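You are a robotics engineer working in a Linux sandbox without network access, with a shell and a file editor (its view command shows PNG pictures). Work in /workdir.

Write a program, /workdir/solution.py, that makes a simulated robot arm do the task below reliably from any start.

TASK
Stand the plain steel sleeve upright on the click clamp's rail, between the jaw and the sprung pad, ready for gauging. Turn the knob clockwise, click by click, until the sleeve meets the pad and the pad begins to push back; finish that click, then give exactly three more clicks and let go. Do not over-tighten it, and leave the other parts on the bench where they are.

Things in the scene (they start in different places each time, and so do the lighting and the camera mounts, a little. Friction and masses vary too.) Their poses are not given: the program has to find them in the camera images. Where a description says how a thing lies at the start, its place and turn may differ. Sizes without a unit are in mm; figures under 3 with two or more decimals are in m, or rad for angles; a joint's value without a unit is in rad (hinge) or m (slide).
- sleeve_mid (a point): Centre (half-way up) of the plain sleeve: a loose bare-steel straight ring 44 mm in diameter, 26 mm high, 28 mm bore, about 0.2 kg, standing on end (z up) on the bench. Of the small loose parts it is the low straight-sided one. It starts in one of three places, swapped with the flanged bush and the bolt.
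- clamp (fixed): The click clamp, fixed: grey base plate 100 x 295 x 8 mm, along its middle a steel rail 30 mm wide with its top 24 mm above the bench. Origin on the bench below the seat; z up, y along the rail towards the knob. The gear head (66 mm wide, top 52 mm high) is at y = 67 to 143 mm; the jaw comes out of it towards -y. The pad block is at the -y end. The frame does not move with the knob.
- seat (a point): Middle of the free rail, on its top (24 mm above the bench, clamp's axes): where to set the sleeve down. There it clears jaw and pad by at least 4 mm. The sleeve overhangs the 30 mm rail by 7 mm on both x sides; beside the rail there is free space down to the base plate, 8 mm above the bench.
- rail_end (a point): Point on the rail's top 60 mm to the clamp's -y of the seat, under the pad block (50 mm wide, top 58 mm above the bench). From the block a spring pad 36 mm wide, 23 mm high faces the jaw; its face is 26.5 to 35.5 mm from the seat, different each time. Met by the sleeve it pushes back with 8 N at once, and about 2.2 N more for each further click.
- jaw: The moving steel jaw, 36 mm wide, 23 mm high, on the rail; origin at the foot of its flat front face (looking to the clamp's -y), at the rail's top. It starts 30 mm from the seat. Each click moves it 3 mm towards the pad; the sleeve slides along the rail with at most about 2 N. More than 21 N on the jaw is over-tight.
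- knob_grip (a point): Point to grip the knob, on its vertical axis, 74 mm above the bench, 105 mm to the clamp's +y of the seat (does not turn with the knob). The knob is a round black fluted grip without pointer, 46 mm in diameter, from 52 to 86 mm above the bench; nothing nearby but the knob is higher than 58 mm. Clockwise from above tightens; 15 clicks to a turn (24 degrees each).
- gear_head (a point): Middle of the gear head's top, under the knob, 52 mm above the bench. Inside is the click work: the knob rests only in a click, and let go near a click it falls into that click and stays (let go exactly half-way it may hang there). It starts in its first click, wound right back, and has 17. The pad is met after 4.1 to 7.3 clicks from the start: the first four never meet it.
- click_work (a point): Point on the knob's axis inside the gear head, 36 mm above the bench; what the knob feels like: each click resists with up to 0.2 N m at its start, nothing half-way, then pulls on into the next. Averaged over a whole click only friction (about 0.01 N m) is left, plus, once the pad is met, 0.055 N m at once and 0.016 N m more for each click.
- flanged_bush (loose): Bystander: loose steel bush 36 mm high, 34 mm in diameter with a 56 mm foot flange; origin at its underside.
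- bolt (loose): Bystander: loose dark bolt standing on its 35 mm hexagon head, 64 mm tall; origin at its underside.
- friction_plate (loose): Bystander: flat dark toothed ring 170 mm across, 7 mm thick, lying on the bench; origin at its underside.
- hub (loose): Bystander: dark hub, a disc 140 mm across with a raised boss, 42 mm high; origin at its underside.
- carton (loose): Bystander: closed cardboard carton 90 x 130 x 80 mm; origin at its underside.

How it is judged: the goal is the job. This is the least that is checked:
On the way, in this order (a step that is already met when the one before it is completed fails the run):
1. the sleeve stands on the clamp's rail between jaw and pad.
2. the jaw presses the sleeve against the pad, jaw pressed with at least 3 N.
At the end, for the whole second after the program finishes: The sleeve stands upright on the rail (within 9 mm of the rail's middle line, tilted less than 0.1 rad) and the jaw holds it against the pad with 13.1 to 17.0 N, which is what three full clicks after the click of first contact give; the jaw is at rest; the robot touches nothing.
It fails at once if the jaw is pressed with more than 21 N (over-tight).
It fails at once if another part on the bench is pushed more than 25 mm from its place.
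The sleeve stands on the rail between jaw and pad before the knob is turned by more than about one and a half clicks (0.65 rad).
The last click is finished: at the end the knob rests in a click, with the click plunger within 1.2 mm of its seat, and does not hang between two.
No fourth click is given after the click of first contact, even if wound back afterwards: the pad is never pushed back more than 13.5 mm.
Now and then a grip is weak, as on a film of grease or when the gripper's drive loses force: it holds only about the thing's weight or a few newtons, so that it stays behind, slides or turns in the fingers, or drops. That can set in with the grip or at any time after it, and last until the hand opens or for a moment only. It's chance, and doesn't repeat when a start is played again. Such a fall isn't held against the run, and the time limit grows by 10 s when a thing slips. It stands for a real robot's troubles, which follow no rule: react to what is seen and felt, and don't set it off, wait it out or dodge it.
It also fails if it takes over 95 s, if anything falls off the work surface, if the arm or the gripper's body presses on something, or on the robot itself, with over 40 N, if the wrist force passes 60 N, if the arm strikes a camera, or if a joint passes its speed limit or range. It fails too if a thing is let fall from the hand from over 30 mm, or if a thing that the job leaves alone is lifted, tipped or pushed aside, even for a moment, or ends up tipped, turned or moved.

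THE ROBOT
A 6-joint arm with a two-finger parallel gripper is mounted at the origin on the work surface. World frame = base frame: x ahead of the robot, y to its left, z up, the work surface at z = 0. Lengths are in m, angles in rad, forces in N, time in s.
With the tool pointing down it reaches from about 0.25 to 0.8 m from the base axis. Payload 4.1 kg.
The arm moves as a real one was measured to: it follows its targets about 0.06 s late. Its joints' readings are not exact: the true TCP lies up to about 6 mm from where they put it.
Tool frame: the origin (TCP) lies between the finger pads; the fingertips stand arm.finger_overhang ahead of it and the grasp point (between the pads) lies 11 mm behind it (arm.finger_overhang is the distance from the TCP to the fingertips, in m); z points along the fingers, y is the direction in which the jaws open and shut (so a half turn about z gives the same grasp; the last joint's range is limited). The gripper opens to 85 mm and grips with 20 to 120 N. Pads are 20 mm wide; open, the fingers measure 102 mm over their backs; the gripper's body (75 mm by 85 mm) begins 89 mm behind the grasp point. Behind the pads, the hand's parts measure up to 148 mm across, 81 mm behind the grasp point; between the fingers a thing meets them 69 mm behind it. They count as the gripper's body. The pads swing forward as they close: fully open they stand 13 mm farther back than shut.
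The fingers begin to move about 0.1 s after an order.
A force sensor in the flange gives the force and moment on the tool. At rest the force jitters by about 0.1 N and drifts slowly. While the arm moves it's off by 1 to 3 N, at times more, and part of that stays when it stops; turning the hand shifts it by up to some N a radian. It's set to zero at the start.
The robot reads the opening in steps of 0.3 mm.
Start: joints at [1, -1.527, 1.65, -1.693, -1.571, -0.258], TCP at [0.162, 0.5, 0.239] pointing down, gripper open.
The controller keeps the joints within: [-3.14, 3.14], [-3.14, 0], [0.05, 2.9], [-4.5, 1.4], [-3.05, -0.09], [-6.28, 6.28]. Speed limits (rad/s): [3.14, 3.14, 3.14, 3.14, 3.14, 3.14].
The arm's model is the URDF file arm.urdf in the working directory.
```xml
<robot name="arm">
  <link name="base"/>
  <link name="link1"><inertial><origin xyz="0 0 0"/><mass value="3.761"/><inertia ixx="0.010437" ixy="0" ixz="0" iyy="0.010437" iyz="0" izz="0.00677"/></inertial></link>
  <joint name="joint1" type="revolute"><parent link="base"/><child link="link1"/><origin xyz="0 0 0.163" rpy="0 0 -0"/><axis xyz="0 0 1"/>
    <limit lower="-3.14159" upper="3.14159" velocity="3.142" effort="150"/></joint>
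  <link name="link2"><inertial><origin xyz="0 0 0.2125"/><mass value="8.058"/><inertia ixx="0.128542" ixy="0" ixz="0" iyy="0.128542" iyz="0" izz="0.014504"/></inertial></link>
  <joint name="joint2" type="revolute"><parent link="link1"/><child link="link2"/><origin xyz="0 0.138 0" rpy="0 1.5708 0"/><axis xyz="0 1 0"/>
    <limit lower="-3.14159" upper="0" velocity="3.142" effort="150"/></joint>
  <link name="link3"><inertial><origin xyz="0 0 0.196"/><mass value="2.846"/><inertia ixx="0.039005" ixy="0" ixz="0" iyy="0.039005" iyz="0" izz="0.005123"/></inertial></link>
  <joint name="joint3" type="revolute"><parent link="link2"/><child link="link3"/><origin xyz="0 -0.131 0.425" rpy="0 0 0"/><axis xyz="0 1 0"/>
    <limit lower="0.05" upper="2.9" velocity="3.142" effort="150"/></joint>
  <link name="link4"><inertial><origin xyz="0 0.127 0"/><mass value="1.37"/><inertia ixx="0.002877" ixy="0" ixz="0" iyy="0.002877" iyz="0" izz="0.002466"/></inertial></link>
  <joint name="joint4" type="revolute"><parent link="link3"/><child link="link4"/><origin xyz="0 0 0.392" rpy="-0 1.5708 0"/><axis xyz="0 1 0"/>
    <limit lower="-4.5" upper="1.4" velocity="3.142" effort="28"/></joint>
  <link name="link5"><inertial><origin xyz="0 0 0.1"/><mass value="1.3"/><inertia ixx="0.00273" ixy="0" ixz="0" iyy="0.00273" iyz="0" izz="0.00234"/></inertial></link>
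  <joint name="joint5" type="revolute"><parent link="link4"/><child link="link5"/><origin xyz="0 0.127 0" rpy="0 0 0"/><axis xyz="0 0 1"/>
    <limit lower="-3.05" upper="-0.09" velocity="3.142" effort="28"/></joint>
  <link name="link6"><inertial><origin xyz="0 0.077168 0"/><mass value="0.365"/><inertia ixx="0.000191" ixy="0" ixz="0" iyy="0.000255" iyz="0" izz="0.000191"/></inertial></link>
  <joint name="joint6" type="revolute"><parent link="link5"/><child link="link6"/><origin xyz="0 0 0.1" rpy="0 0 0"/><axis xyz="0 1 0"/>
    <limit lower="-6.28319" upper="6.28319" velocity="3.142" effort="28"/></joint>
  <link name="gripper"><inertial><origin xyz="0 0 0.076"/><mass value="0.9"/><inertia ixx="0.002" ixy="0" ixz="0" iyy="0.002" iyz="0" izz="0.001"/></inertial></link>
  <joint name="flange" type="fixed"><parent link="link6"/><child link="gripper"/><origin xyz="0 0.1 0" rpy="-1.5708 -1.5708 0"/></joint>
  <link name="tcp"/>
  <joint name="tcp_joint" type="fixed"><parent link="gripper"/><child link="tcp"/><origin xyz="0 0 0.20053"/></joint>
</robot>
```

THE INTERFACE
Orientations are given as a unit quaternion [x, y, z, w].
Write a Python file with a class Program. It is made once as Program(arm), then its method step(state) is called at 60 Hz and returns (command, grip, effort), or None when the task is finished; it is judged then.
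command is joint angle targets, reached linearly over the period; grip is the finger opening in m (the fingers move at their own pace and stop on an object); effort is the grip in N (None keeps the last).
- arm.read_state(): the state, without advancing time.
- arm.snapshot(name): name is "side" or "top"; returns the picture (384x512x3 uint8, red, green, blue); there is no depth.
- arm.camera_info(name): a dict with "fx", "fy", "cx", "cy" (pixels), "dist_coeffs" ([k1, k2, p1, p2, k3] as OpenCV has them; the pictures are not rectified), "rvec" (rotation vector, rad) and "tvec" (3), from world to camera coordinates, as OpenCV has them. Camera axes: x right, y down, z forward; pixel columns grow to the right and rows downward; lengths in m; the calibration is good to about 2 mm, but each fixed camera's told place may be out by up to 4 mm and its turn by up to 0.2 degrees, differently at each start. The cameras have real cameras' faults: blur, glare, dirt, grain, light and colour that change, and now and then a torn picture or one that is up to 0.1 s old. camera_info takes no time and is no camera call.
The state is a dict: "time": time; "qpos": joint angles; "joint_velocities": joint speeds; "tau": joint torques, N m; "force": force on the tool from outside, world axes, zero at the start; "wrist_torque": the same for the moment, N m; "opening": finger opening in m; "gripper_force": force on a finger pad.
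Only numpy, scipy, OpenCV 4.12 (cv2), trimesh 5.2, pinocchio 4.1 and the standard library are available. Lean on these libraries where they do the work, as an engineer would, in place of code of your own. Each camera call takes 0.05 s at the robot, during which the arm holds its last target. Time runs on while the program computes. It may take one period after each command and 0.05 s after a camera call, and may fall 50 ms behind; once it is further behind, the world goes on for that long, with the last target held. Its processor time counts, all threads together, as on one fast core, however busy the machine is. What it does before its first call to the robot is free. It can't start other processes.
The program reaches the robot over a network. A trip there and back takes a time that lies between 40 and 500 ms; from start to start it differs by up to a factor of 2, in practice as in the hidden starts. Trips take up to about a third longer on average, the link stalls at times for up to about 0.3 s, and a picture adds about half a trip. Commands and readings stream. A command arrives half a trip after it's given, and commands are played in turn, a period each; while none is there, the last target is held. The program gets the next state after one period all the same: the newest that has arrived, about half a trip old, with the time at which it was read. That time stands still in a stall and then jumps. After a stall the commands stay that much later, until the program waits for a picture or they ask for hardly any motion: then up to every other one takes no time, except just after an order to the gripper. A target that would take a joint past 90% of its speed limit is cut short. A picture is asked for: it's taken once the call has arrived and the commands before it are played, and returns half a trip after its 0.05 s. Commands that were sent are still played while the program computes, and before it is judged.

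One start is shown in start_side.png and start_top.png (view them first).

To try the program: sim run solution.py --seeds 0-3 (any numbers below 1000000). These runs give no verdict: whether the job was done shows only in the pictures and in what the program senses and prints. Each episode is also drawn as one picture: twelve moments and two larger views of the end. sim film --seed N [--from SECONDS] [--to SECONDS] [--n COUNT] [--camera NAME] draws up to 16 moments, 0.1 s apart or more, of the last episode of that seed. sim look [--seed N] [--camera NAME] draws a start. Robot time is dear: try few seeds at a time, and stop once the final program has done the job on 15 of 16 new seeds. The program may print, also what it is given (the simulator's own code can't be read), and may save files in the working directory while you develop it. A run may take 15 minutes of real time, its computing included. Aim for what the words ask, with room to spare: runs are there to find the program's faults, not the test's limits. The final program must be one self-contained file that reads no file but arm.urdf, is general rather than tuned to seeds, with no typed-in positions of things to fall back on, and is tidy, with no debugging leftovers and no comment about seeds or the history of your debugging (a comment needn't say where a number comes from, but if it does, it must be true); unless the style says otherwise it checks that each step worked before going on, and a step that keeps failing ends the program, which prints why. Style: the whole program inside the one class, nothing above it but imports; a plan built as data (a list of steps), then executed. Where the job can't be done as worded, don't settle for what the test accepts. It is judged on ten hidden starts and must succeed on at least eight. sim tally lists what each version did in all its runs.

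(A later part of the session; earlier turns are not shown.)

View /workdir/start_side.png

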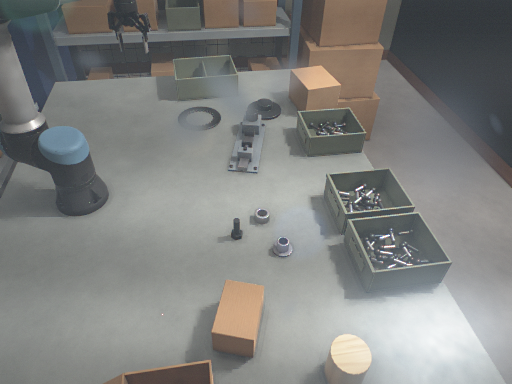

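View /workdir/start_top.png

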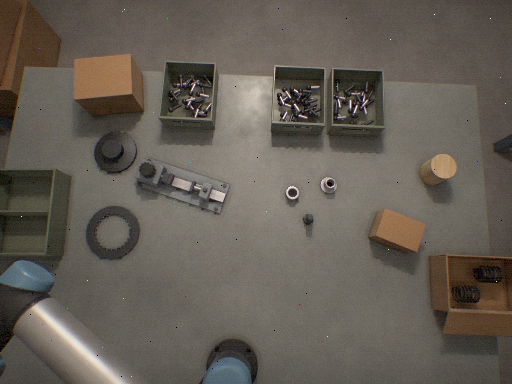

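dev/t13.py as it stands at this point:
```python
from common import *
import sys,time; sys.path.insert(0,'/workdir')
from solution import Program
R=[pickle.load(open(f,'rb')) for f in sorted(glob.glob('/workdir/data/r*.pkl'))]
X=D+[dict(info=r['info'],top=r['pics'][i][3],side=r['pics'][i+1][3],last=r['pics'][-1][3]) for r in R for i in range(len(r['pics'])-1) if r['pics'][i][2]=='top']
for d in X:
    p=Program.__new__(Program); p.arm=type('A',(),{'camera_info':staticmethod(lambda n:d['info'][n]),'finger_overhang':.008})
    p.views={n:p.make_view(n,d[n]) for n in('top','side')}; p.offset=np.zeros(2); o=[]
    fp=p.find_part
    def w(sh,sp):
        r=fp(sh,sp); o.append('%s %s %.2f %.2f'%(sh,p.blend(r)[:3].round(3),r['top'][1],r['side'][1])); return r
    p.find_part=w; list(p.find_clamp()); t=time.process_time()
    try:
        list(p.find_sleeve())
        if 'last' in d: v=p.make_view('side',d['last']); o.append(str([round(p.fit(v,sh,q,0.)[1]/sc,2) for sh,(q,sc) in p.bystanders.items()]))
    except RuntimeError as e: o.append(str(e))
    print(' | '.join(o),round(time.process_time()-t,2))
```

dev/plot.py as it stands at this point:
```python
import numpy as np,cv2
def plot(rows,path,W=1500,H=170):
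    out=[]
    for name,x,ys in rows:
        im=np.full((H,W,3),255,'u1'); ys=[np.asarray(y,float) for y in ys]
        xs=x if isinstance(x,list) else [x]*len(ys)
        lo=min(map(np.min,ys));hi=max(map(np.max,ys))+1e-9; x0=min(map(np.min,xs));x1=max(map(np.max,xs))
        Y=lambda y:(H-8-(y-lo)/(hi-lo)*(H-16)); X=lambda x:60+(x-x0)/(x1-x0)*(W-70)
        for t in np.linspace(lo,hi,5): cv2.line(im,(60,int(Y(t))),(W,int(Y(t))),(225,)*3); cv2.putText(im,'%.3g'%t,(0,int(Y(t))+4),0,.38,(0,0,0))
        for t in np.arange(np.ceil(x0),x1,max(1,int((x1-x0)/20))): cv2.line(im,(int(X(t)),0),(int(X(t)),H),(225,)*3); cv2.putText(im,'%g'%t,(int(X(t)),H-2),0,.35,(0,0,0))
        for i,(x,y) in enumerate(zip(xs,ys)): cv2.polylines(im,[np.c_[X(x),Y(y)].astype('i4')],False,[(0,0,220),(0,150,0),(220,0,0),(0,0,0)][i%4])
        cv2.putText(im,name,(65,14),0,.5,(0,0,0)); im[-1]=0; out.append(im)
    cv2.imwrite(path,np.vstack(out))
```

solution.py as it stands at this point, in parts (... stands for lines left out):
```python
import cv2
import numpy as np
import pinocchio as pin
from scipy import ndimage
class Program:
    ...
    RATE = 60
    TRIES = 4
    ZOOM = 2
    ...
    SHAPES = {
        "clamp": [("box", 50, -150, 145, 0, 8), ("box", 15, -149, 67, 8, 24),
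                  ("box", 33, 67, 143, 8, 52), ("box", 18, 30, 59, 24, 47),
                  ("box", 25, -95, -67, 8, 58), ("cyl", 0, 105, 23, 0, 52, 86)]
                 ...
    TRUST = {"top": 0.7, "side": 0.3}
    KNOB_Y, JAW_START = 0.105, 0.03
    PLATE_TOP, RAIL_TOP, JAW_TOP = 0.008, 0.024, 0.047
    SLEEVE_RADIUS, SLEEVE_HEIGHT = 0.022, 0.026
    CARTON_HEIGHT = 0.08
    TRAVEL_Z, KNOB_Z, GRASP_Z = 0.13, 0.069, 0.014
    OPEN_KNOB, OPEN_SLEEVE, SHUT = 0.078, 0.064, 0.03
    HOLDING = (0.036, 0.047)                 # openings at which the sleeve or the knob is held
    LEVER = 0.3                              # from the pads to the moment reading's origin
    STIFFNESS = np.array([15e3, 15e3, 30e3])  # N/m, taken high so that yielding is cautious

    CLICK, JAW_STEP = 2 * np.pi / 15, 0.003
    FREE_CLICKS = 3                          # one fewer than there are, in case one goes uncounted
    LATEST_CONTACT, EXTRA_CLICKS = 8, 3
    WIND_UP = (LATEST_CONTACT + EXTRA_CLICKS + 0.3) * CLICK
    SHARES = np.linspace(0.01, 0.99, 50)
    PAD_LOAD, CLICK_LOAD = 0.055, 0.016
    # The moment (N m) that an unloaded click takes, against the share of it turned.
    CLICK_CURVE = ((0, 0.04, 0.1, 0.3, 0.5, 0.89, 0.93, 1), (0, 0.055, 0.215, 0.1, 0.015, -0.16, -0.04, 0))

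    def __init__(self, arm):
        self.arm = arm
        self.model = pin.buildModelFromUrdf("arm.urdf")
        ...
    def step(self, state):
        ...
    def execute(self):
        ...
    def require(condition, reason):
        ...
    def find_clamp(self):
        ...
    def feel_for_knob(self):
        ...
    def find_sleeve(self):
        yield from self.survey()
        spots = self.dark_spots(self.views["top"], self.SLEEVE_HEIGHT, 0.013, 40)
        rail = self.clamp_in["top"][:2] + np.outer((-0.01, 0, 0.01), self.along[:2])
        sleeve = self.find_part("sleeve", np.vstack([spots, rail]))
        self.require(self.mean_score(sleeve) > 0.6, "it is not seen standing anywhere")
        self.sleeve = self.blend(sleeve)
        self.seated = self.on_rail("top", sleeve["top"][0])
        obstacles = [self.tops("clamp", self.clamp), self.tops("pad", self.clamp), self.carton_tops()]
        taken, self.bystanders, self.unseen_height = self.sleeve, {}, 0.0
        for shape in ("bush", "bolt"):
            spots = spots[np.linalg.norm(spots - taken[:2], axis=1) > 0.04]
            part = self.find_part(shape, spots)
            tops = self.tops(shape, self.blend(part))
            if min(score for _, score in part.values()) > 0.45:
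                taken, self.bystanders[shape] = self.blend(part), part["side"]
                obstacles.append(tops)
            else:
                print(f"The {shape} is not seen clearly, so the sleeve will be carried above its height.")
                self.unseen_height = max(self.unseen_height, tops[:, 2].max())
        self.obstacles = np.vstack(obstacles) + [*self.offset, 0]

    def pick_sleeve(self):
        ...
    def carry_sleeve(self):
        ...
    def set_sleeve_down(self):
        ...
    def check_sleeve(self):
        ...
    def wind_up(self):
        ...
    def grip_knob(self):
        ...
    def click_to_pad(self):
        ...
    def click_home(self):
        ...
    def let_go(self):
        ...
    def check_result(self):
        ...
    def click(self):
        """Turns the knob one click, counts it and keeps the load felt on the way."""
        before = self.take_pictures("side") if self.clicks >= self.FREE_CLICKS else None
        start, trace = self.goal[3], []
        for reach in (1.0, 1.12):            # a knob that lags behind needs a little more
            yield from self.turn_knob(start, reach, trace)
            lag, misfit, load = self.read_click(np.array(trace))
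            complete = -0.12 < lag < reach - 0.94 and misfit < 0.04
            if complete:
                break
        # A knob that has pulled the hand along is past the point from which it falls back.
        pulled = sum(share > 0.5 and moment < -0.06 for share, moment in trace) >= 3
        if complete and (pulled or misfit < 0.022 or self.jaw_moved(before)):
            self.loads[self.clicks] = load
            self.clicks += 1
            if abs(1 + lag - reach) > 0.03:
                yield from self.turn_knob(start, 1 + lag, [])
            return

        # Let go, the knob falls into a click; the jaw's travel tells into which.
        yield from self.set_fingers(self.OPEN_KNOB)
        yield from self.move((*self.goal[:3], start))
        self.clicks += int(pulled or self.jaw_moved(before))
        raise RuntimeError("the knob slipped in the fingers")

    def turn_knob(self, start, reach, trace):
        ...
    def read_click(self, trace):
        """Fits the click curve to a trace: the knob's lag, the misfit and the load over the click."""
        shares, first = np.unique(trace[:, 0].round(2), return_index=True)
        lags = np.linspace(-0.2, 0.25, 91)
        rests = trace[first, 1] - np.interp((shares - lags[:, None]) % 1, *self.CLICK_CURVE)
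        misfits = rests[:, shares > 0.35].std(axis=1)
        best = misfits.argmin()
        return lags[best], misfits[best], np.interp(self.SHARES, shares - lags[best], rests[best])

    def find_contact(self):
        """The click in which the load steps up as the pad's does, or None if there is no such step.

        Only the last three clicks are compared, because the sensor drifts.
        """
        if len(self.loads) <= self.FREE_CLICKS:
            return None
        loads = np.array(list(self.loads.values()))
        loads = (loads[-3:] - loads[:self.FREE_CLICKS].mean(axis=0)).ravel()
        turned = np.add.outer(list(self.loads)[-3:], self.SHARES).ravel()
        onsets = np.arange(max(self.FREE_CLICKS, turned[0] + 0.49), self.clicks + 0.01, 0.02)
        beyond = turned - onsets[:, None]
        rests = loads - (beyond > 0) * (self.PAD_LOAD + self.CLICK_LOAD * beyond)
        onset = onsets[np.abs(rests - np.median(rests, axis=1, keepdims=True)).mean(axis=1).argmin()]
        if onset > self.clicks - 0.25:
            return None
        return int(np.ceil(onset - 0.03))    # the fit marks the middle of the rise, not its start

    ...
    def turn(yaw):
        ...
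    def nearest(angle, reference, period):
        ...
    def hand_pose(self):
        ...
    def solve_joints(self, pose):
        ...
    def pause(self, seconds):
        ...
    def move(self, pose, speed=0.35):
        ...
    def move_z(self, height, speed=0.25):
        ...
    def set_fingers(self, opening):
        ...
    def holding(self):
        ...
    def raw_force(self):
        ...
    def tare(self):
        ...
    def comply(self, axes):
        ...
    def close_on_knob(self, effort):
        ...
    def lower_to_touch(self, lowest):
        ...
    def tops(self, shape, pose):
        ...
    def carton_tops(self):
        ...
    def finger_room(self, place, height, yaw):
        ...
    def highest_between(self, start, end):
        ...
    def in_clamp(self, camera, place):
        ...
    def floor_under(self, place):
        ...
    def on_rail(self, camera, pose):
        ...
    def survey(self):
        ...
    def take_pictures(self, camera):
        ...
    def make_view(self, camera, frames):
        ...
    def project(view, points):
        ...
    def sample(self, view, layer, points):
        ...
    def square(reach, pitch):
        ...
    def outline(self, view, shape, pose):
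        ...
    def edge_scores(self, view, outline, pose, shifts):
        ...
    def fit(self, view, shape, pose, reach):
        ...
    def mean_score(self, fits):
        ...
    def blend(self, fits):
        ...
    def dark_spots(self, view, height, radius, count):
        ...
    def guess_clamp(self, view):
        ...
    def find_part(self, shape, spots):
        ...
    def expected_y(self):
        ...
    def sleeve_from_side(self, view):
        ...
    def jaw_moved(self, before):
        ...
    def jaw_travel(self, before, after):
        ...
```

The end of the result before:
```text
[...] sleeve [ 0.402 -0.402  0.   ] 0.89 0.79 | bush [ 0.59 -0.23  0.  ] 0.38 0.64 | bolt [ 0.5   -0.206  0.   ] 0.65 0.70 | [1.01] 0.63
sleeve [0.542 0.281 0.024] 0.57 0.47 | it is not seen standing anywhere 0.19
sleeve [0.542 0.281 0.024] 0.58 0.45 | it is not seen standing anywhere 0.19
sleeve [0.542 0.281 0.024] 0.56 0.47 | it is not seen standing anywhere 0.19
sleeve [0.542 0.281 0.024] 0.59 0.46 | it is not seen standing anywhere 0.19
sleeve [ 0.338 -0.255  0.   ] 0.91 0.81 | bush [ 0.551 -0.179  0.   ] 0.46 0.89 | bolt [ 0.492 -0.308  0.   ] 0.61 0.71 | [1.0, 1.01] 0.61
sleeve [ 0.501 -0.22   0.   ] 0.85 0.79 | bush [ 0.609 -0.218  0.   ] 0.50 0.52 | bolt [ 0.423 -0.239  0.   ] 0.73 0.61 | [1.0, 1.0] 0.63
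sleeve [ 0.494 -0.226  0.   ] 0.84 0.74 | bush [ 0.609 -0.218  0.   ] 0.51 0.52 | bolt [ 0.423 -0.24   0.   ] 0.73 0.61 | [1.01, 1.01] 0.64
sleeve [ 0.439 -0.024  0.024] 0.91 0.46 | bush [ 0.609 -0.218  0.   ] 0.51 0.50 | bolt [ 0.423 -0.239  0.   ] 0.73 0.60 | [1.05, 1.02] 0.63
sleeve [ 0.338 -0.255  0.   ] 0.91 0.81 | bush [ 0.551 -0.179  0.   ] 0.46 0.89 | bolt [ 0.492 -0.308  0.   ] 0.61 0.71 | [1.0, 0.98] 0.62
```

```bash
cd /workdir; python3 - <<'E'
s=open('solution.py').read()
a=s.index('        for shape in ("bush", "bolt"):'); b=s.index('            else:\n                print(f"The {shape}')
s=s[:a]+'''        for shape, least in (("bush", 0.9), ("bolt", 1.05)):
            spots = spots[np.linalg.norm(spots - taken[:2], axis=1) > 0.04]
            part = self.find_part(shape, spots)
            taken = self.blend(part)
            obstacles.append(self.tops(shape, taken))
            if sum(score for _, score in part.values()) > least:
                self.bystanders[shape] = part["side"]
'''+s[b:]
s=s.replace("tops[:, 2].max())","obstacles[-1][:, 2].max())").replace("self.mean_score(sleeve) > 0.6,","self.mean_score(sleeve) > 0.62,")
open('solution.py','w').write(s)
E
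OMP_NUM_THREADS=1 python3 dev/t13.py | grep -c 'not seen clearly'; sim run solution.py --seeds 207 | grep -v 'printed\|drawn'; sim tally | tail -1;  sim run solution.py --seeds 300-307 | grep -v 'printed\|drawn'; sim tally | tail -1
```

```text
0
seed 207: ran (60.17 s, 1.19 s of it while the program computed)
  peaks (forces smoothed over 0.04 s; joint_speed as a share of its limit): {'wrist_N': 20.17, 'joint_speed': 0.69}
    Done: the pad was met in click 6, the knob rests in click 9.
    Load by click, N m: 1: 0.008, 2: 0.014, 3: 0.022, 4: 0.030, 5: 0.032, 6: 0.039, 7: 0.092, 8: 0.108, 9: 0.124
1 run
version 16, solution.py as it stands: 1 runs, on seeds 207; peak wrist force 20 N, highest fall 0 mm, largest shift of a thing to be left alone 0 mm
seed 300: ran (57.49 s, 1.38 s of it while the program computed)
  peaks (forces smoothed over 0.04 s; joint_speed as a share of its limit): {'wrist_N': 16.59, 'joint_speed': 0.69}
    Done: the pad was met in click 5, the knob rests in click 8.
    Load by click, N m: 1: 0.008, 2: 0.012, 3: 0.024, 4: 0.028, 5: 0.042, 6: 0.099, 7: 0.103, 8: 0.123
seed 301: ran (55.28 s, 1.38 s of it while the program computed)
  peaks (forces smoothed over 0.04 s; joint_speed as a share of its limit): {'wrist_N': 16.12, 'joint_speed': 0.69}
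    Done: the pad was met in click 5, the knob rests in click 8.
    Load by click, N m: 1: 0.018, 2: 0.017, 3: 0.021, 4: 0.018, 5: 0.014, 6: 0.070, 7: 0.085, 8: 0.104
seed 302: ran (60.57 s, 1.42 s of it while the program computed)
  peaks (forces smoothed over 0.04 s; joint_speed as a share of its limit): {'wrist_N': 18.24, 'joint_speed': 0.69}
    Done: the pad was met in click 7, the knob rests in click 10.
    Load by click, N m: 1: 0.003, 2: 0.008, 3: 0.020, 4: 0.027, 5: 0.028, 6: 0.028, 7: 0.057, 8: 0.099, 9: 0.113, 10: 0.130
seed 303: ran (62.81 s, 1.47 s of it while the program computed)
  peaks (forces smoothed over 0.04 s; joint_speed as a share of its limit): {'wrist_N': 16.97, 'joint_speed': 0.69}
    Done: the pad was met in click 7, the knob rests in click 10.
    Load by click, N m: 1: -0.001, 2: 0.008, 3: 0.016, 4: 0.027, 5: 0.030, 6: 0.031, 7: 0.038, 8: 0.098, 9: 0.115, 10: 0.125
seed 304: ran (59.33 s, 1.4 s of it while the program computed)
  peaks (forces smoothed over 0.04 s; joint_speed as a share of its limit): {'wrist_N': 22.1, 'joint_speed': 0.69}
    Done: the pad was met in click 5, the knob rests in click 8.
    Load by click, N m: 1: 0.006, 2: 0.009, 3: 0.013, 4: 0.015, 5: 0.023, 6: 0.079, 7: 0.094, 8: 0.110
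seed 305: ran (55.77 s, 1.31 s of it while the program computed)
  peaks (forces smoothed over 0.04 s; joint_speed as a share of its limit): {'wrist_N': 18.76, 'joint_speed': 0.69}
    Done: the pad was met in click 6, the knob rests in click 9.
    Load by click, N m: 1: -0.001, 2: -0.000, 3: 0.005, 4: 0.010, 5: 0.013, 6: 0.054, 7: 0.096, 8: 0.115, 9: 0.135
seed 306: ran (51.96 s, 1.29 s of it while the program computed)
  peaks (forces smoothed over 0.04 s; joint_speed as a share of its limit): {'wrist_N': 18.35, 'joint_speed': 0.69}
    Done: the pad was met in click 5, the knob rests in click 8.
    Load by click, N m: 1: 0.012, 2: 0.013, 3: 0.015, 4: 0.013, 5: 0.030, 6: 0.078, 7: 0.095, 8: 0.111
seed 307: ran (56.61 s, 1.23 s of it while the program computed)
  peaks (forces smoothed over 0.04 s; joint_speed as a share of its limit): {'wrist_N': 14.87, 'joint_speed': 0.69}
    Done: the pad was met in click 7, the knob rests in click 10.
    Load by click, N m: 1: 0.015, 2: 0.015, 3: 0.023, 4: 0.020, 5: 0.021, 6: 0.012, 7: 0.015, 8: 0.080, 9: 0.107, 10: 0.124
8 run
version 16, solution.py as it stands: 9 runs, on seeds 207,300-307; peak wrist force 22 N, highest fall 0 mm, largest shift of a thing to be left alone 0 mm
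```

```bash
cd /workdir; cat solution.py dev/wrap.py > dev/run.py; for s in 301 307 205; do sim run dev/run.py --seeds $s | grep 'Done\|Load\|pkl'; done; cat > dev/p7.py <<'E'
import pickle,sys,glob,os,numpy as np; from plot import plot
rows=[]
F=sorted(glob.glob('/workdir/data/r*.pkl'),key=os.path.getmtime)
for f in F[-3:]+['/workdir/data/r%s.pkl'%k for k in('215086110','214637006','214642293','214632910')]:
    d=pickle.load(open(f,'rb')); T=[t[0] for t in d['traces']]; m=np.array([v.mean() for v in d['loads'].values()]); k=int(np.argmax(np.diff(m)))
    xs=[];ys=[]
    for j in(k-2,k-1,k):
        a=T[j][T[j][:,0]>.8]; b=T[j+1][T[j+1][:,0]<.25]
        xs.append(np.r_[a[:,0],b[:,0]+1]*100); ys.append(np.r_[a[:,1],b[:,1]])
    rows.append((f[-13:]+' boundary %d (blue); two before (red, green)'%(k+1),xs,ys))
    print(f[-13:],k+1,'rest',[int(t[-5:,1].mean()*1e3) for t in T],'start',[int(t[:5,1].mean()*1e3) for t in T])
plot(rows,'/workdir/pics/a.png',H=230,W=1100)
E
python3 dev/p7.py
```

View /workdir/pics/a.png

```text
    Done: the pad was met in click 5, the knob rests in click 8.
    Load by click, N m: 1: 0.020, 2: 0.023, 3: 0.024, 4: 0.020, 5: 0.014, 6: 0.070, 7: 0.084, 8: 0.103
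    r217183783.pkl
    Done: the pad was met in click 7, the knob rests in click 10.
    Load by click, N m: 1: 0.015, 2: 0.017, 3: 0.023, 4: 0.019, 5: 0.022, 6: 0.013, 7: 0.016, 8: 0.085, 9: 0.108, 10: 0.125
    r217259815.pkl
    Done: the pad was met in click 7, the knob rests in click 10.
    Load by click, N m: 1: 0.008, 2: 0.013, 3: 0.029, 4: 0.032, 5: 0.036, 6: 0.034, 7: 0.035, 8: 0.098, 9: 0.107, 10: 0.120
    r217344672.pkl
217183783.pkl 5 rest [11, 5, -7, 25, 21, 63, 77, 99] start [-4, 10, 8, -4, 27, 23, 66, 76]
217259815.pkl 7 rest [-6, 11, 10, 18, 11, -5, 56, 77, 99, 118] start [0, -5, 12, 14, 17, 12, -1, 60, 76, 97]
217344672.pkl 7 rest [0, 8, 23, 26, 31, 23, 50, 92, 99, 105] start [-8, -1, 8, 18, 29, 35, 31, 59, 85, 102]
215086110.pkl 6 rest [0, 4, 12, 17, 25, 10, 86, 95, 110, 128] start [-7, -2, 5, 13, 15, 27, 11, 90, 98, 123]
214637006.pkl 5 rest [-11, -8, 9, -1, 3, 75, 102, 122, 141] start [-22, -7, -4, 6, 2, 9, 76, 104, 126]
214642293.pkl 6 rest [-9, -12, 8, 2, 10, 5, 75, 101, 118, 137] start [-18, -8, -8, 7, 8, 14, 13, 77, 107, 120]
214632910.pkl 6 rest [0, -1, 3, 8, 15, 69, 78, 106, 122] start [-6, 3, 1, 6, 6, 18, 75, 78, 116]
```

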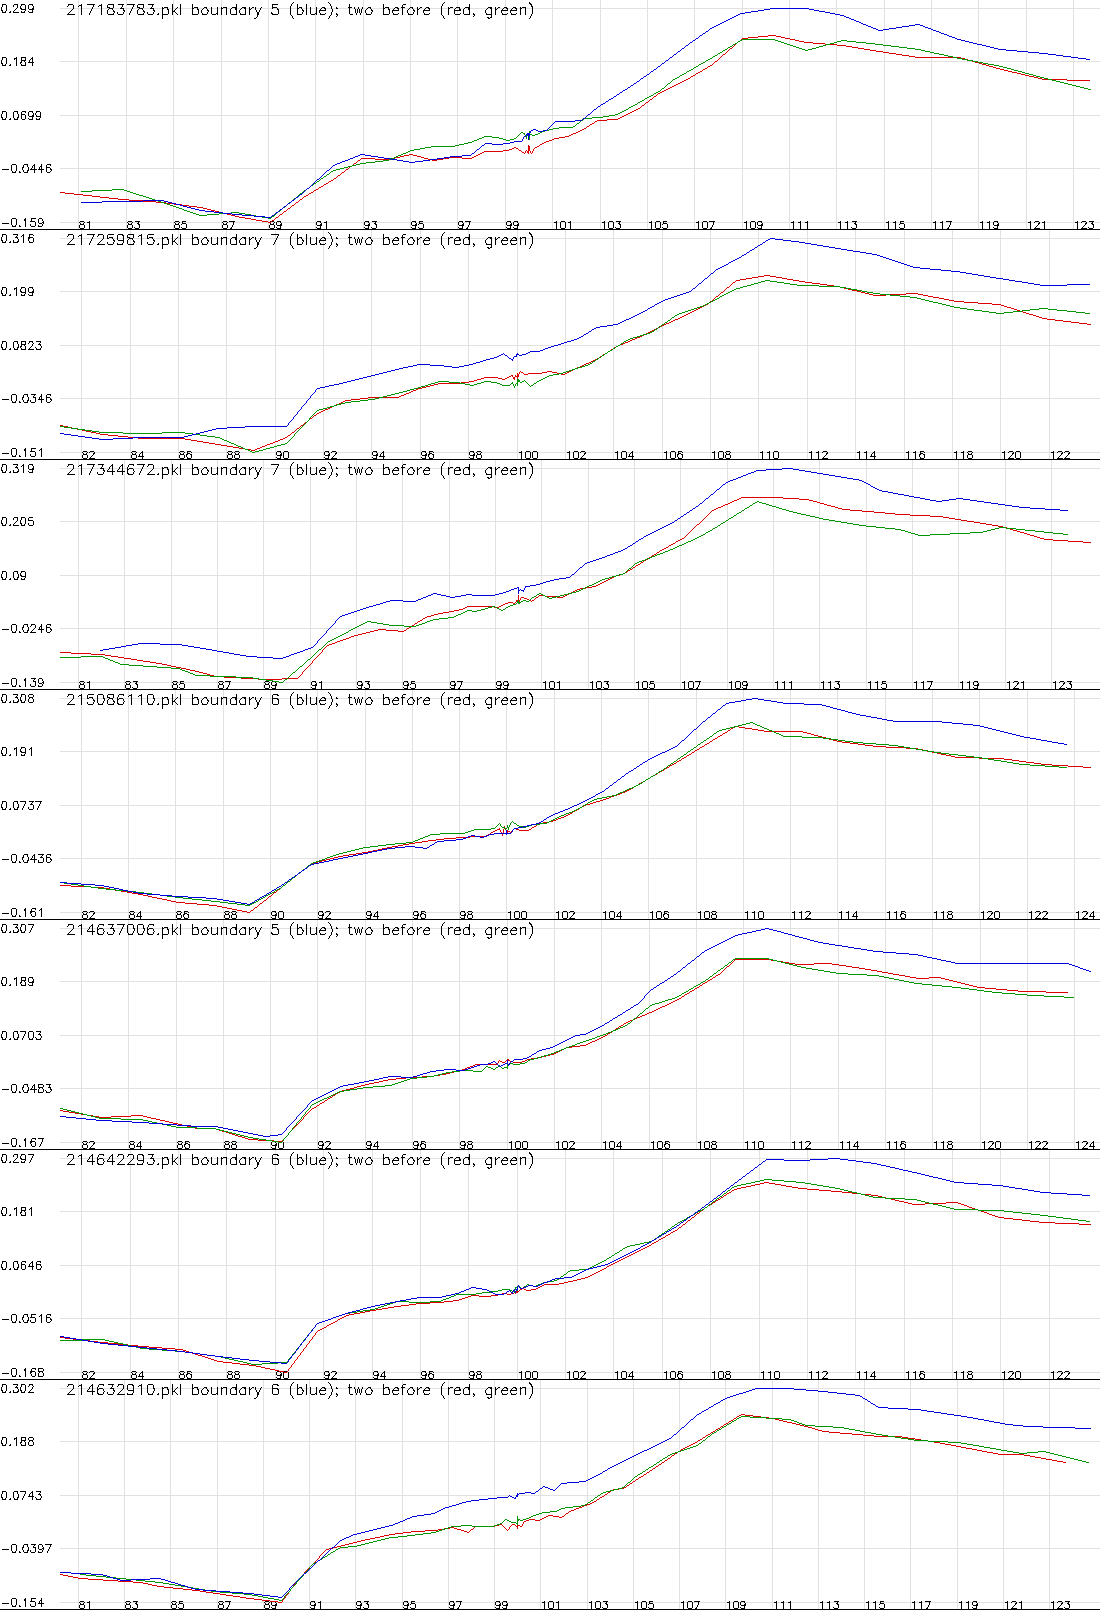

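```bash
cd /workdir; python3 - <<'E'
s=open('solution.py').read()
s=s.replace('''        best = misfits.argmin()
        return lags[best], misfits[best], np.interp(self.SHARES, shares - lags[best], rests[best])
''','''        best = misfits.argmin()
        # A small lag is only the pads giving; correcting for it would blur the click's ends.
        row = best if abs(lags[best]) > self.SMALL_LAG else np.abs(lags).argmin()
        return lags[best], misfits[best], np.interp(self.SHARES, shares - lags[row], rests[row])
''')
s=s.replace("abs(1 + lag - reach) > 0.03","abs(1 + lag - reach) > self.SMALL_LAG").replace("    PAD_LOAD, CLICK_LOAD","    SMALL_LAG = 0.03                         # in clicks\n    PAD_LOAD, CLICK_LOAD")
s=s.replace('''        if onset > self.clicks - 0.25:
            return None
        return int(np.ceil(onset - 0.03))    # the fit marks the middle of the rise, not its start
''','''        return int(np.ceil(onset.round(2))) if onset < self.clicks - 0.25 else None
''')
open('solution.py','w').write(s)
E
cat > dev/t14.py <<'E'
import pickle,sys,glob,numpy as np
src=open('/workdir/solution.py').read().replace("        return int(np.ceil(onset.round","        self.on=onset\n        return int(np.ceil(onset.round"); exec(src)
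for f in sorted(glob.glob('/workdir/data/r*.pkl'))[2:]:
    d=pickle.load(open(f,'rb')); T=[t[0] for t in d['traces']]
    if not T or len(T)!=len(d['loads']) or max(d['loads'])!=len(T)-1: continue
    p=Program.__new__(Program); p.loads={}; p.clicks=0; c=None; o=[]
    for t in T:
        p.loads[p.clicks]=p.read_click(t)[2]; p.clicks+=1
        if c is None or sum(k>=c for k in p.loads)==1:
            c=p.find_contact()
            if c: o.append(round(float(p.on),2))
    rest=np.array([t[-5:,1].mean() for t in T]); print(f[-13:],'was',len(T)-3,'now',c,o,'rest-step click',np.argmax(np.diff(rest))+2,(np.diff(rest)[c-3:c]*1e3).astype(int))
E
python3 dev/t14.py
```

```text
214632910.pkl was 6 now 6 [5.94] rest-step click 6 [ 7 53  9]
214637006.pkl was 6 now 6 [5.02, 5.02] rest-step click 6 [ 5 71 27]
214642293.pkl was 7 now 7 [6.08, 6.08] rest-step click 7 [-4 69 26]
214643740.pkl was 6 now 6 [5.92] rest-step click 6 [ 3 53 18]
215082274.pkl was 5 now 5 [4.58, 4.58] rest-step click 5 [-9 54 18]
215086110.pkl was 7 now 7 [6.04, 6.04] rest-step click 7 [-14  76   8]
215087733.pkl was 6 now 6 [5.3, 5.32] rest-step click 6 [ 7 68 13]
215090731.pkl was 7 now 7 [6.06, 6.06] rest-step click 7 [-7 58 -3]
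215187010.pkl was 5 now 5 [4.42, 4.42] rest-step click 5 [-2 62 14]
215190261.pkl was 5 now 5 [4.48, 4.48] rest-step click 5 [13 62 13]
215197781.pkl was 7 now 7 [6.8] rest-step click 7 [ 0 72 13]
215212351.pkl was 7 now 7 [6.54, 6.54] rest-step click 7 [-13  59  10]
215428914.pkl was 6 now 7 [6.02, 6.02] rest-step click 7 [-2 68  7]
215436849.pkl was 5 now 5 [4.48, 4.48] rest-step click 5 [12 55 10]
215968605.pkl was 5 now 5 [4.94] rest-step click 5 [-2 68 13]
216019755.pkl was 7 now 7 [6.9] rest-step click 7 [-14  65  -9]
217183783.pkl was 5 now 5 [5.02, 5.0] rest-step click 6 [33 -4 42]
217259815.pkl was 7 now 7 [6.88] rest-step click 7 [-16  61  20]
217344672.pkl was 7 now 7 [6.82] rest-step click 8 [-7 27 41]
```

```bash
cd /workdir; cp solution.py dev/sol_b.py; python3 - <<'E'
s=open('solution.py').read()
s=s.replace('''        shares, first = np.unique(trace[:, 0].round(2), return_index=True)
''','''        _, bins, counts = np.unique(trace[:, 0].round(2), return_inverse=True, return_counts=True)
        shares, moments = (np.bincount(bins, column) / counts for column in trace.T)
''').replace("rests = trace[first, 1] - np.interp","rests = moments - np.interp")
open('solution.py','w').write(s)
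E
python3 dev/t14.py
```

```text
214632910.pkl was 6 now 6 [5.94] rest-step click 6 [ 7 53  9]
214637006.pkl was 6 now 6 [5.02, 5.02] rest-step click 6 [ 5 71 27]
214642293.pkl was 7 now 7 [6.04, 6.06] rest-step click 7 [-4 69 26]
214643740.pkl was 6 now 6 [5.92] rest-step click 6 [ 3 53 18]
215082274.pkl was 5 now 5 [4.58, 4.58] rest-step click 5 [-9 54 18]
215086110.pkl was 7 now 7 [6.04, 6.04] rest-step click 7 [-14  76   8]
215087733.pkl was 6 now 6 [5.3, 5.3] rest-step click 6 [ 7 68 13]
215090731.pkl was 7 now 7 [6.06, 6.06] rest-step click 7 [-7 58 -3]
215187010.pkl was 5 now 5 [4.42, 4.42] rest-step click 5 [-2 62 14]
215190261.pkl was 5 now 5 [4.48, 4.48] rest-step click 5 [13 62 13]
215197781.pkl was 7 now 7 [6.8] rest-step click 7 [ 0 72 13]
215212351.pkl was 7 now 7 [6.54, 6.54] rest-step click 7 [-13  59  10]
215428914.pkl was 6 now 7 [6.04, 6.04] rest-step click 7 [-2 68  7]
215436849.pkl was 5 now 5 [4.48, 4.48] rest-step click 5 [12 55 10]
215968605.pkl was 5 now 5 [4.94] rest-step click 5 [-2 68 13]
216019755.pkl was 7 now 7 [6.9] rest-step click 7 [-14  65  -9]
217183783.pkl was 5 now 5 [5.0] rest-step click 6 [33 -4 42]
217259815.pkl was 7 now 7 [6.86] rest-step click 7 [-16  61  20]
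217344672.pkl was 7 now 7 [6.82] rest-step click 8 [-7 27 41]
```

```bash
cd /workdir; awk 'length>120' solution.py; sim run solution.py --seeds 400-407 | grep -v 'printed\|drawn'; sim tally | tail -1
```

```text
seed 400: ran (61.73 s, 1.42 s of it while the program computed)
  peaks (forces smoothed over 0.04 s; joint_speed as a share of its limit): {'wrist_N': 17.66, 'joint_speed': 0.69}
    Done: the pad was met in click 7, the knob rests in click 10.
    Load by click, N m: 1: -0.000, 2: 0.004, 3: 0.012, 4: 0.019, 5: 0.024, 6: 0.020, 7: 0.040, 8: 0.095, 9: 0.115, 10: 0.129
seed 401: ran (60.96 s, 1.34 s of it while the program computed)
  peaks (forces smoothed over 0.04 s; joint_speed as a share of its limit): {'wrist_N': 16.52, 'joint_speed': 0.69}
    Done: the pad was met in click 6, the knob rests in click 9.
    Load by click, N m: 1: 0.000, 2: 0.006, 3: 0.019, 4: 0.019, 5: 0.023, 6: 0.056, 7: 0.099, 8: 0.115, 9: 0.135
seed 402: ran (58.93 s, 1.47 s of it while the program computed)
  peaks (forces smoothed over 0.04 s; joint_speed as a share of its limit): {'wrist_N': 21.64, 'joint_speed': 0.71}
    Done: the pad was met in click 8, the knob rests in click 11.
    Load by click, N m: 1: 0.003, 2: 0.008, 3: 0.014, 4: 0.019, 5: 0.021, 6: 0.021, 7: 0.025, 8: 0.081, 9: 0.109, 10: 0.125, 11: 0.138
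seed 403: ran (59.83 s, 1.43 s of it while the program computed)
  peaks (forces smoothed over 0.04 s; joint_speed as a share of its limit): {'wrist_N': 17.81, 'joint_speed': 0.69}
    Done: the pad was met in click 7, the knob rests in click 10.
    Load by click, N m: 1: 0.009, 2: 0.008, 3: 0.020, 4: 0.023, 5: 0.026, 6: 0.023, 7: 0.069, 8: 0.101, 9: 0.120, 10: 0.140
seed 404: ran (59.58 s, 1.26 s of it while the program computed)
  peaks (forces smoothed over 0.04 s; joint_speed as a share of its limit): {'wrist_N': 25.29, 'joint_speed': 0.69}
    Done: the pad was met in click 7, the knob rests in click 10.
    Load by click, N m: 1: -0.001, 2: 0.007, 3: 0.018, 4: 0.021, 5: 0.024, 6: 0.033, 7: 0.089, 8: 0.106, 9: 0.122, 10: 0.135
seed 405: ran (56.11 s, 1.29 s of it while the program computed)
  peaks (forces smoothed over 0.04 s; joint_speed as a share of its limit): {'wrist_N': 17.46, 'joint_speed': 0.69}
    Done: the pad was met in click 6, the knob rests in click 9.
    Load by click, N m: 1: 0.017, 2: 0.034, 3: 0.035, 4: 0.031, 5: 0.024, 6: 0.038, 7: 0.088, 8: 0.108, 9: 0.120
seed 406: ran (55.25 s, 1.32 s of it while the program computed)
  peaks (forces smoothed over 0.04 s; joint_speed as a share of its limit): {'wrist_N': 24.29, 'joint_speed': 0.69}
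    Done: the pad was met in click 5, the knob rests in click 8.
    Load by click, N m: 1: 0.016, 2: 0.021, 3: 0.033, 4: 0.033, 5: 0.030, 6: 0.093, 7: 0.106, 8: 0.116
seed 407: ran (70.91 s, 1.89 s of it while the program computed)
  peaks (forces smoothed over 0.04 s; joint_speed as a share of its limit): {'wrist_N': 17.47, 'joint_speed': 0.82}
    21.6 s: could not pick the sleeve up: it stayed behind
    Done: the pad was met in click 7, the knob rests in click 10.
    Load by click, N m: 1: 0.014, 2: 0.016, 3: 0.020, 4: 0.020, 5: 0.017, 6: 0.014, 7: 0.054, 8: 0.093, 9: 0.112, 10: 0.131
8 run
version 18, solution.py as it stands: 8 runs, on seeds 400-407; peak wrist force 25 N, highest fall 0 mm, largest shift of a thing to be left alone 0 mm
```

```bash
cd /workdir; sim run solution.py --seeds 408-415 | grep -v 'printed\|drawn'; sim tally | tail -1; python3 - <<'E'
import cv2,glob,os,numpy as np
L=[]
for s in range(400,416):
    im=cv2.imread(max(glob.glob('pics/film_*_%d.png'%s),key=os.path.getmtime))[675:,600:]
    c=cv2.resize(im[110:370,210:410],None,fx=1.5,fy=1.5,interpolation=cv2.INTER_CUBIC); cv2.putText(c,str(s),(5,20),0,.7,(0,255,255),2); L.append(c)
L+=[L[0]*0]*2
cv2.imwrite('pics/end0.png',np.vstack([np.hstack(L[i:i+6]) for i in(0,6,12)]))
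E
grep -n -i 'seed\|debug\|pickle\|open(' solution.py; wc -l solution.py
```

View /workdir/pics/end0.png

```text
seed 408: ran (54.08 s, 1.38 s of it while the program computed)
  peaks (forces smoothed over 0.04 s; joint_speed as a share of its limit): {'wrist_N': 24.39, 'joint_speed': 0.69}
    Done: the pad was met in click 6, the knob rests in click 9.
    Load by click, N m: 1: 0.003, 2: 0.005, 3: 0.015, 4: 0.022, 5: 0.026, 6: 0.082, 7: 0.107, 8: 0.124, 9: 0.141
seed 409: ran (61.4 s, 1.35 s of it while the program computed)
  peaks (forces smoothed over 0.04 s; joint_speed as a share of its limit): {'wrist_N': 18.98, 'joint_speed': 0.69}
    Done: the pad was met in click 8, the knob rests in click 11.
    Load by click, N m: 1: 0.016, 2: 0.013, 3: 0.017, 4: 0.018, 5: 0.012, 6: 0.010, 7: 0.007, 8: 0.067, 9: 0.089, 10: 0.101, 11: 0.123
seed 410: ran (76.5 s, 1.91 s of it while the program computed)
  peaks (forces smoothed over 0.04 s; joint_speed as a share of its limit): {'wrist_N': 21.09, 'joint_speed': 0.69}
    22.2 s: could not pick the sleeve up: it stayed behind
    71.7 s: could not see that all is in place: the sleeve is not seen standing against the jaw
    72.8 s: could not see that all is in place: the sleeve is not seen standing against the jaw
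    73.6 s: could not see that all is in place: the sleeve is not seen standing against the jaw
    74.5 s: could not see that all is in place: the sleeve is not seen standing against the jaw
    Stopped: 'see that all is in place' failed 4 times.
seed 411: ran (59.82 s, 1.43 s of it while the program computed)
  peaks (forces smoothed over 0.04 s; joint_speed as a share of its limit): {'wrist_N': 22.15, 'joint_speed': 0.69}
    Done: the pad was met in click 6, the knob rests in click 9.
    Load by click, N m: 1: 0.002, 2: -0.002, 3: 0.002, 4: 0.008, 5: 0.007, 6: 0.020, 7: 0.087, 8: 0.108, 9: 0.127
seed 412: ran (57.53 s, 1.45 s of it while the program computed)
  peaks (forces smoothed over 0.04 s; joint_speed as a share of its limit): {'wrist_N': 14.47, 'joint_speed': 0.69}
    Done: the pad was met in click 5, the knob rests in click 8.
    Load by click, N m: 1: -0.004, 2: 0.001, 3: 0.006, 4: 0.015, 5: 0.052, 6: 0.093, 7: 0.116, 8: 0.136
seed 413: ran (55.18 s, 1.38 s of it while the program computed)
  peaks (forces smoothed over 0.04 s; joint_speed as a share of its limit): {'wrist_N': 15.21, 'joint_speed': 0.69}
    Done: the pad was met in click 5, the knob rests in click 8.
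    Load by click, N m: 1: 0.009, 2: 0.009, 3: 0.011, 4: 0.011, 5: 0.019, 6: 0.080, 7: 0.095, 8: 0.111
seed 414: ran (58.79 s, 1.38 s of it while the program computed)
  peaks (forces smoothed over 0.04 s; joint_speed as a share of its limit): {'wrist_N': 18.14, 'joint_speed': 0.69}
    Done: the pad was met in click 5, the knob rests in click 8.
    Load by click, N m: 1: 0.017, 2: 0.018, 3: 0.027, 4: 0.028, 5: 0.067, 6: 0.103, 7: 0.108, 8: 0.123
seed 415: ran (57.8 s, 1.37 s of it while the program computed)
  peaks (forces smoothed over 0.04 s; joint_speed as a share of its limit): {'wrist_N': 13.97, 'joint_speed': 0.69}
    Done: the pad was met in click 5, the knob rests in click 8.
    Load by click, N m: 1: -0.010, 2: 0.007, 3: 0.018, 4: 0.026, 5: 0.052, 6: 0.097, 7: 0.106, 8: 0.122
8 run
version 18, solution.py as it stands: 16 runs, on seeds 400-415; peak wrist force 25 N, highest fall 0 mm, largest shift of a thing to be left alone 0 mm
695 solution.py
```

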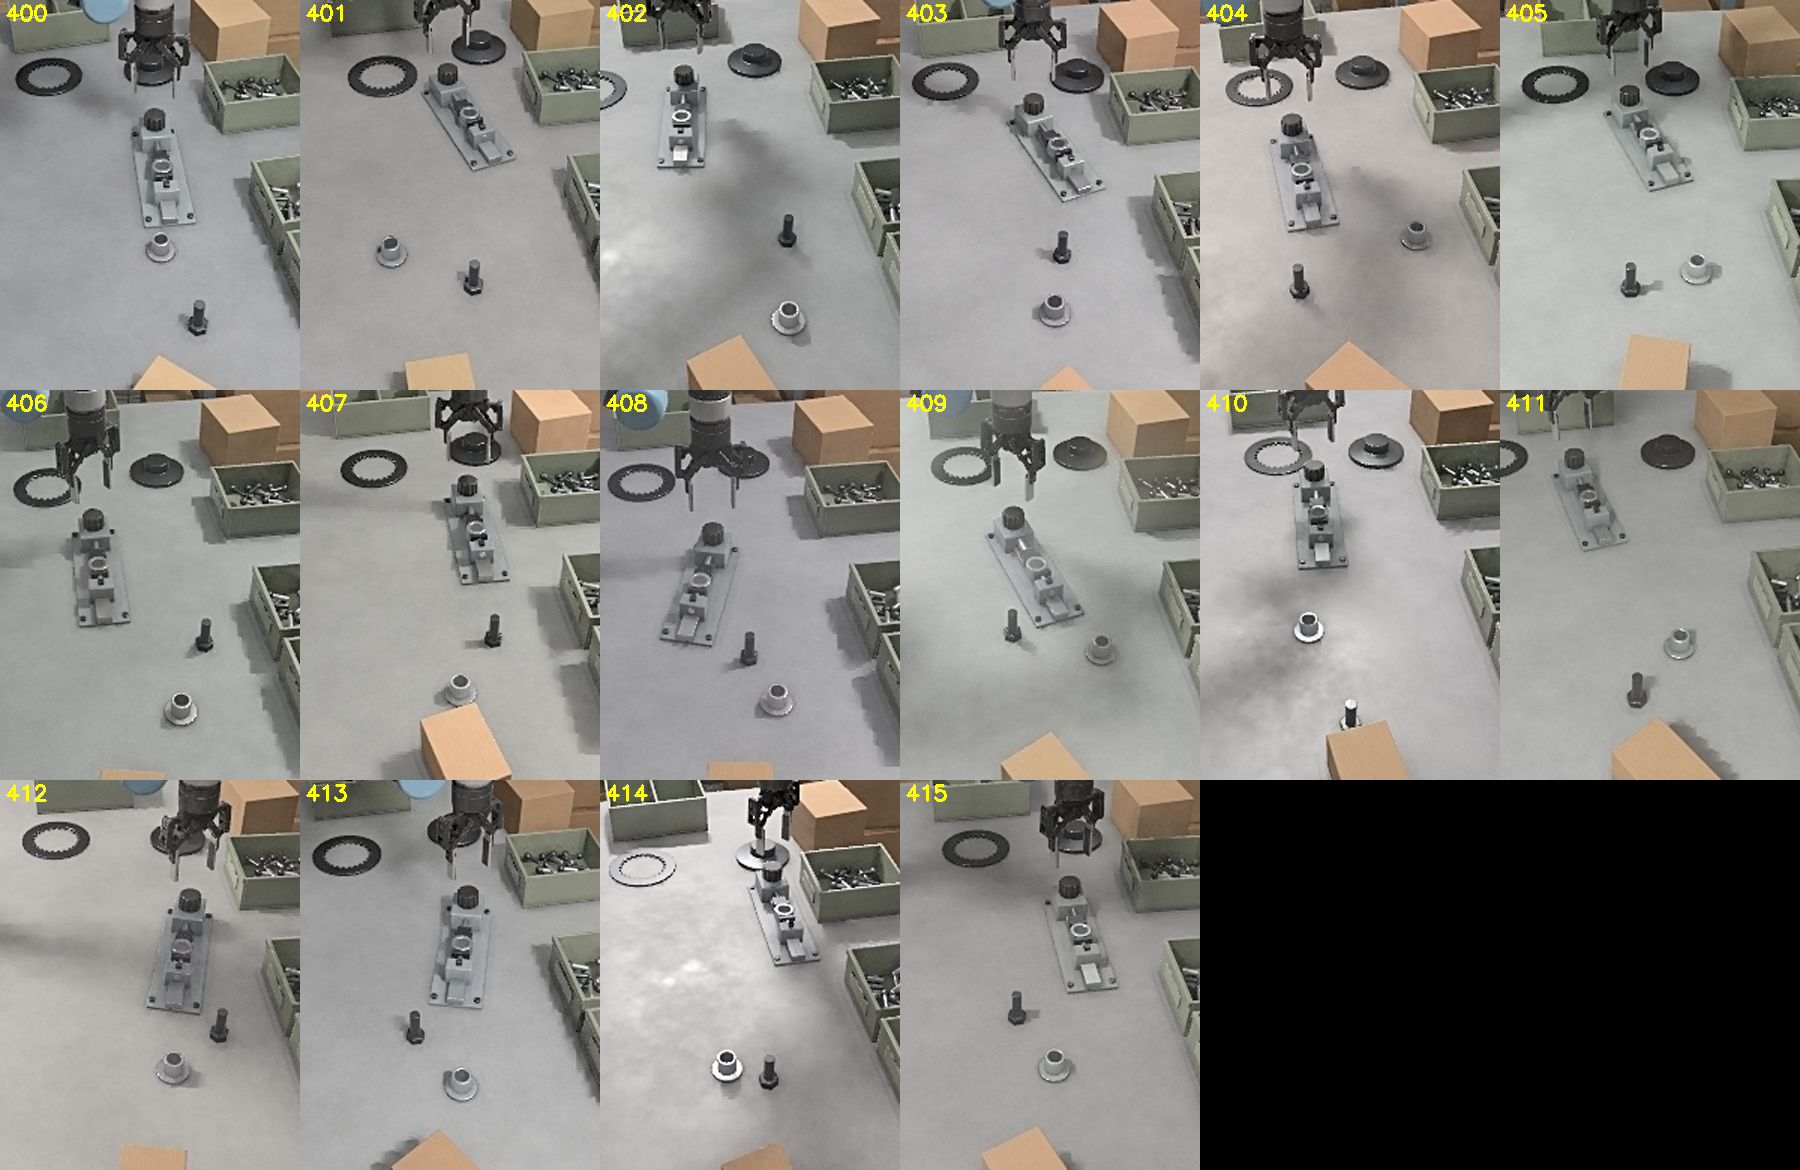

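```bash
cd /workdir; python3 - <<'E'
import cv2,glob,os,numpy as np
L=[]
for s,(x,y) in((410,(292,191)),(402,(265,187))):
    im=cv2.imread(max(glob.glob('pics/film_*_%d.png'%s),key=os.path.getmtime))[675:,600:]
    L.append(cv2.resize(im[y-45:y+45,x-35:x+35],None,fx=8,fy=8,interpolation=cv2.INTER_CUBIC))
cv2.imwrite('pics/a.png',np.hstack(L))
E
rm -rf __pycache__; sim tally | tail -1
```

View /workdir/pics/a.png

```text
version 18, solution.py as it stands: 16 runs, on seeds 400-415; peak wrist force 25 N, highest fall 0 mm, largest shift of a thing to be left alone 0 mm
```

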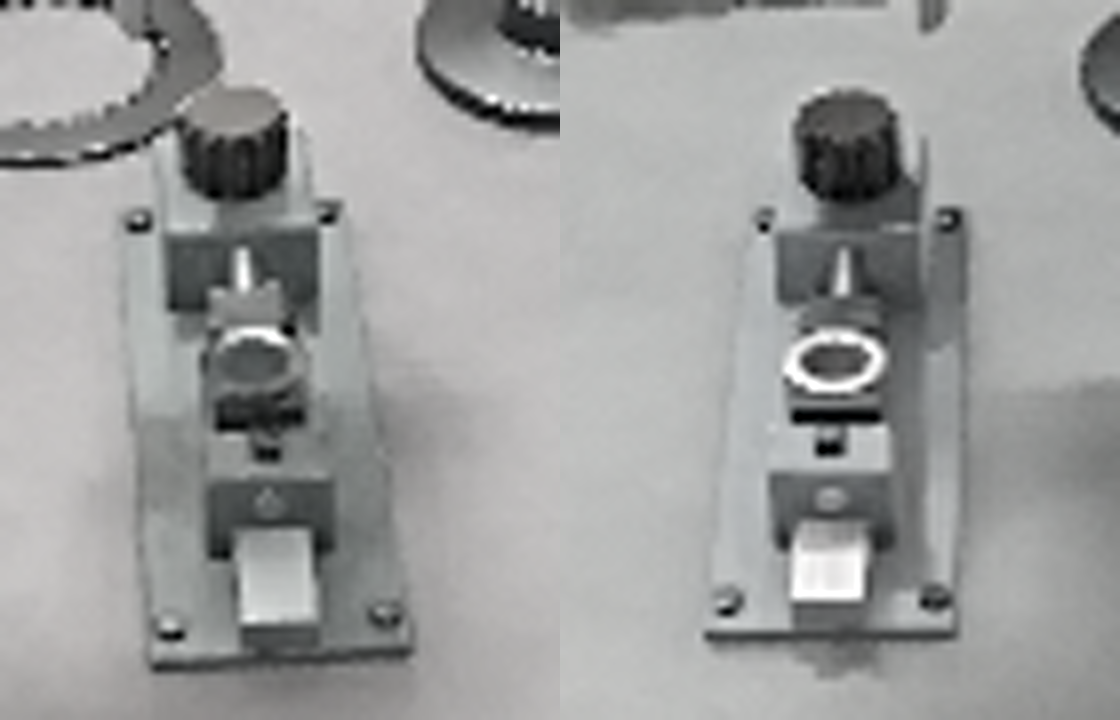

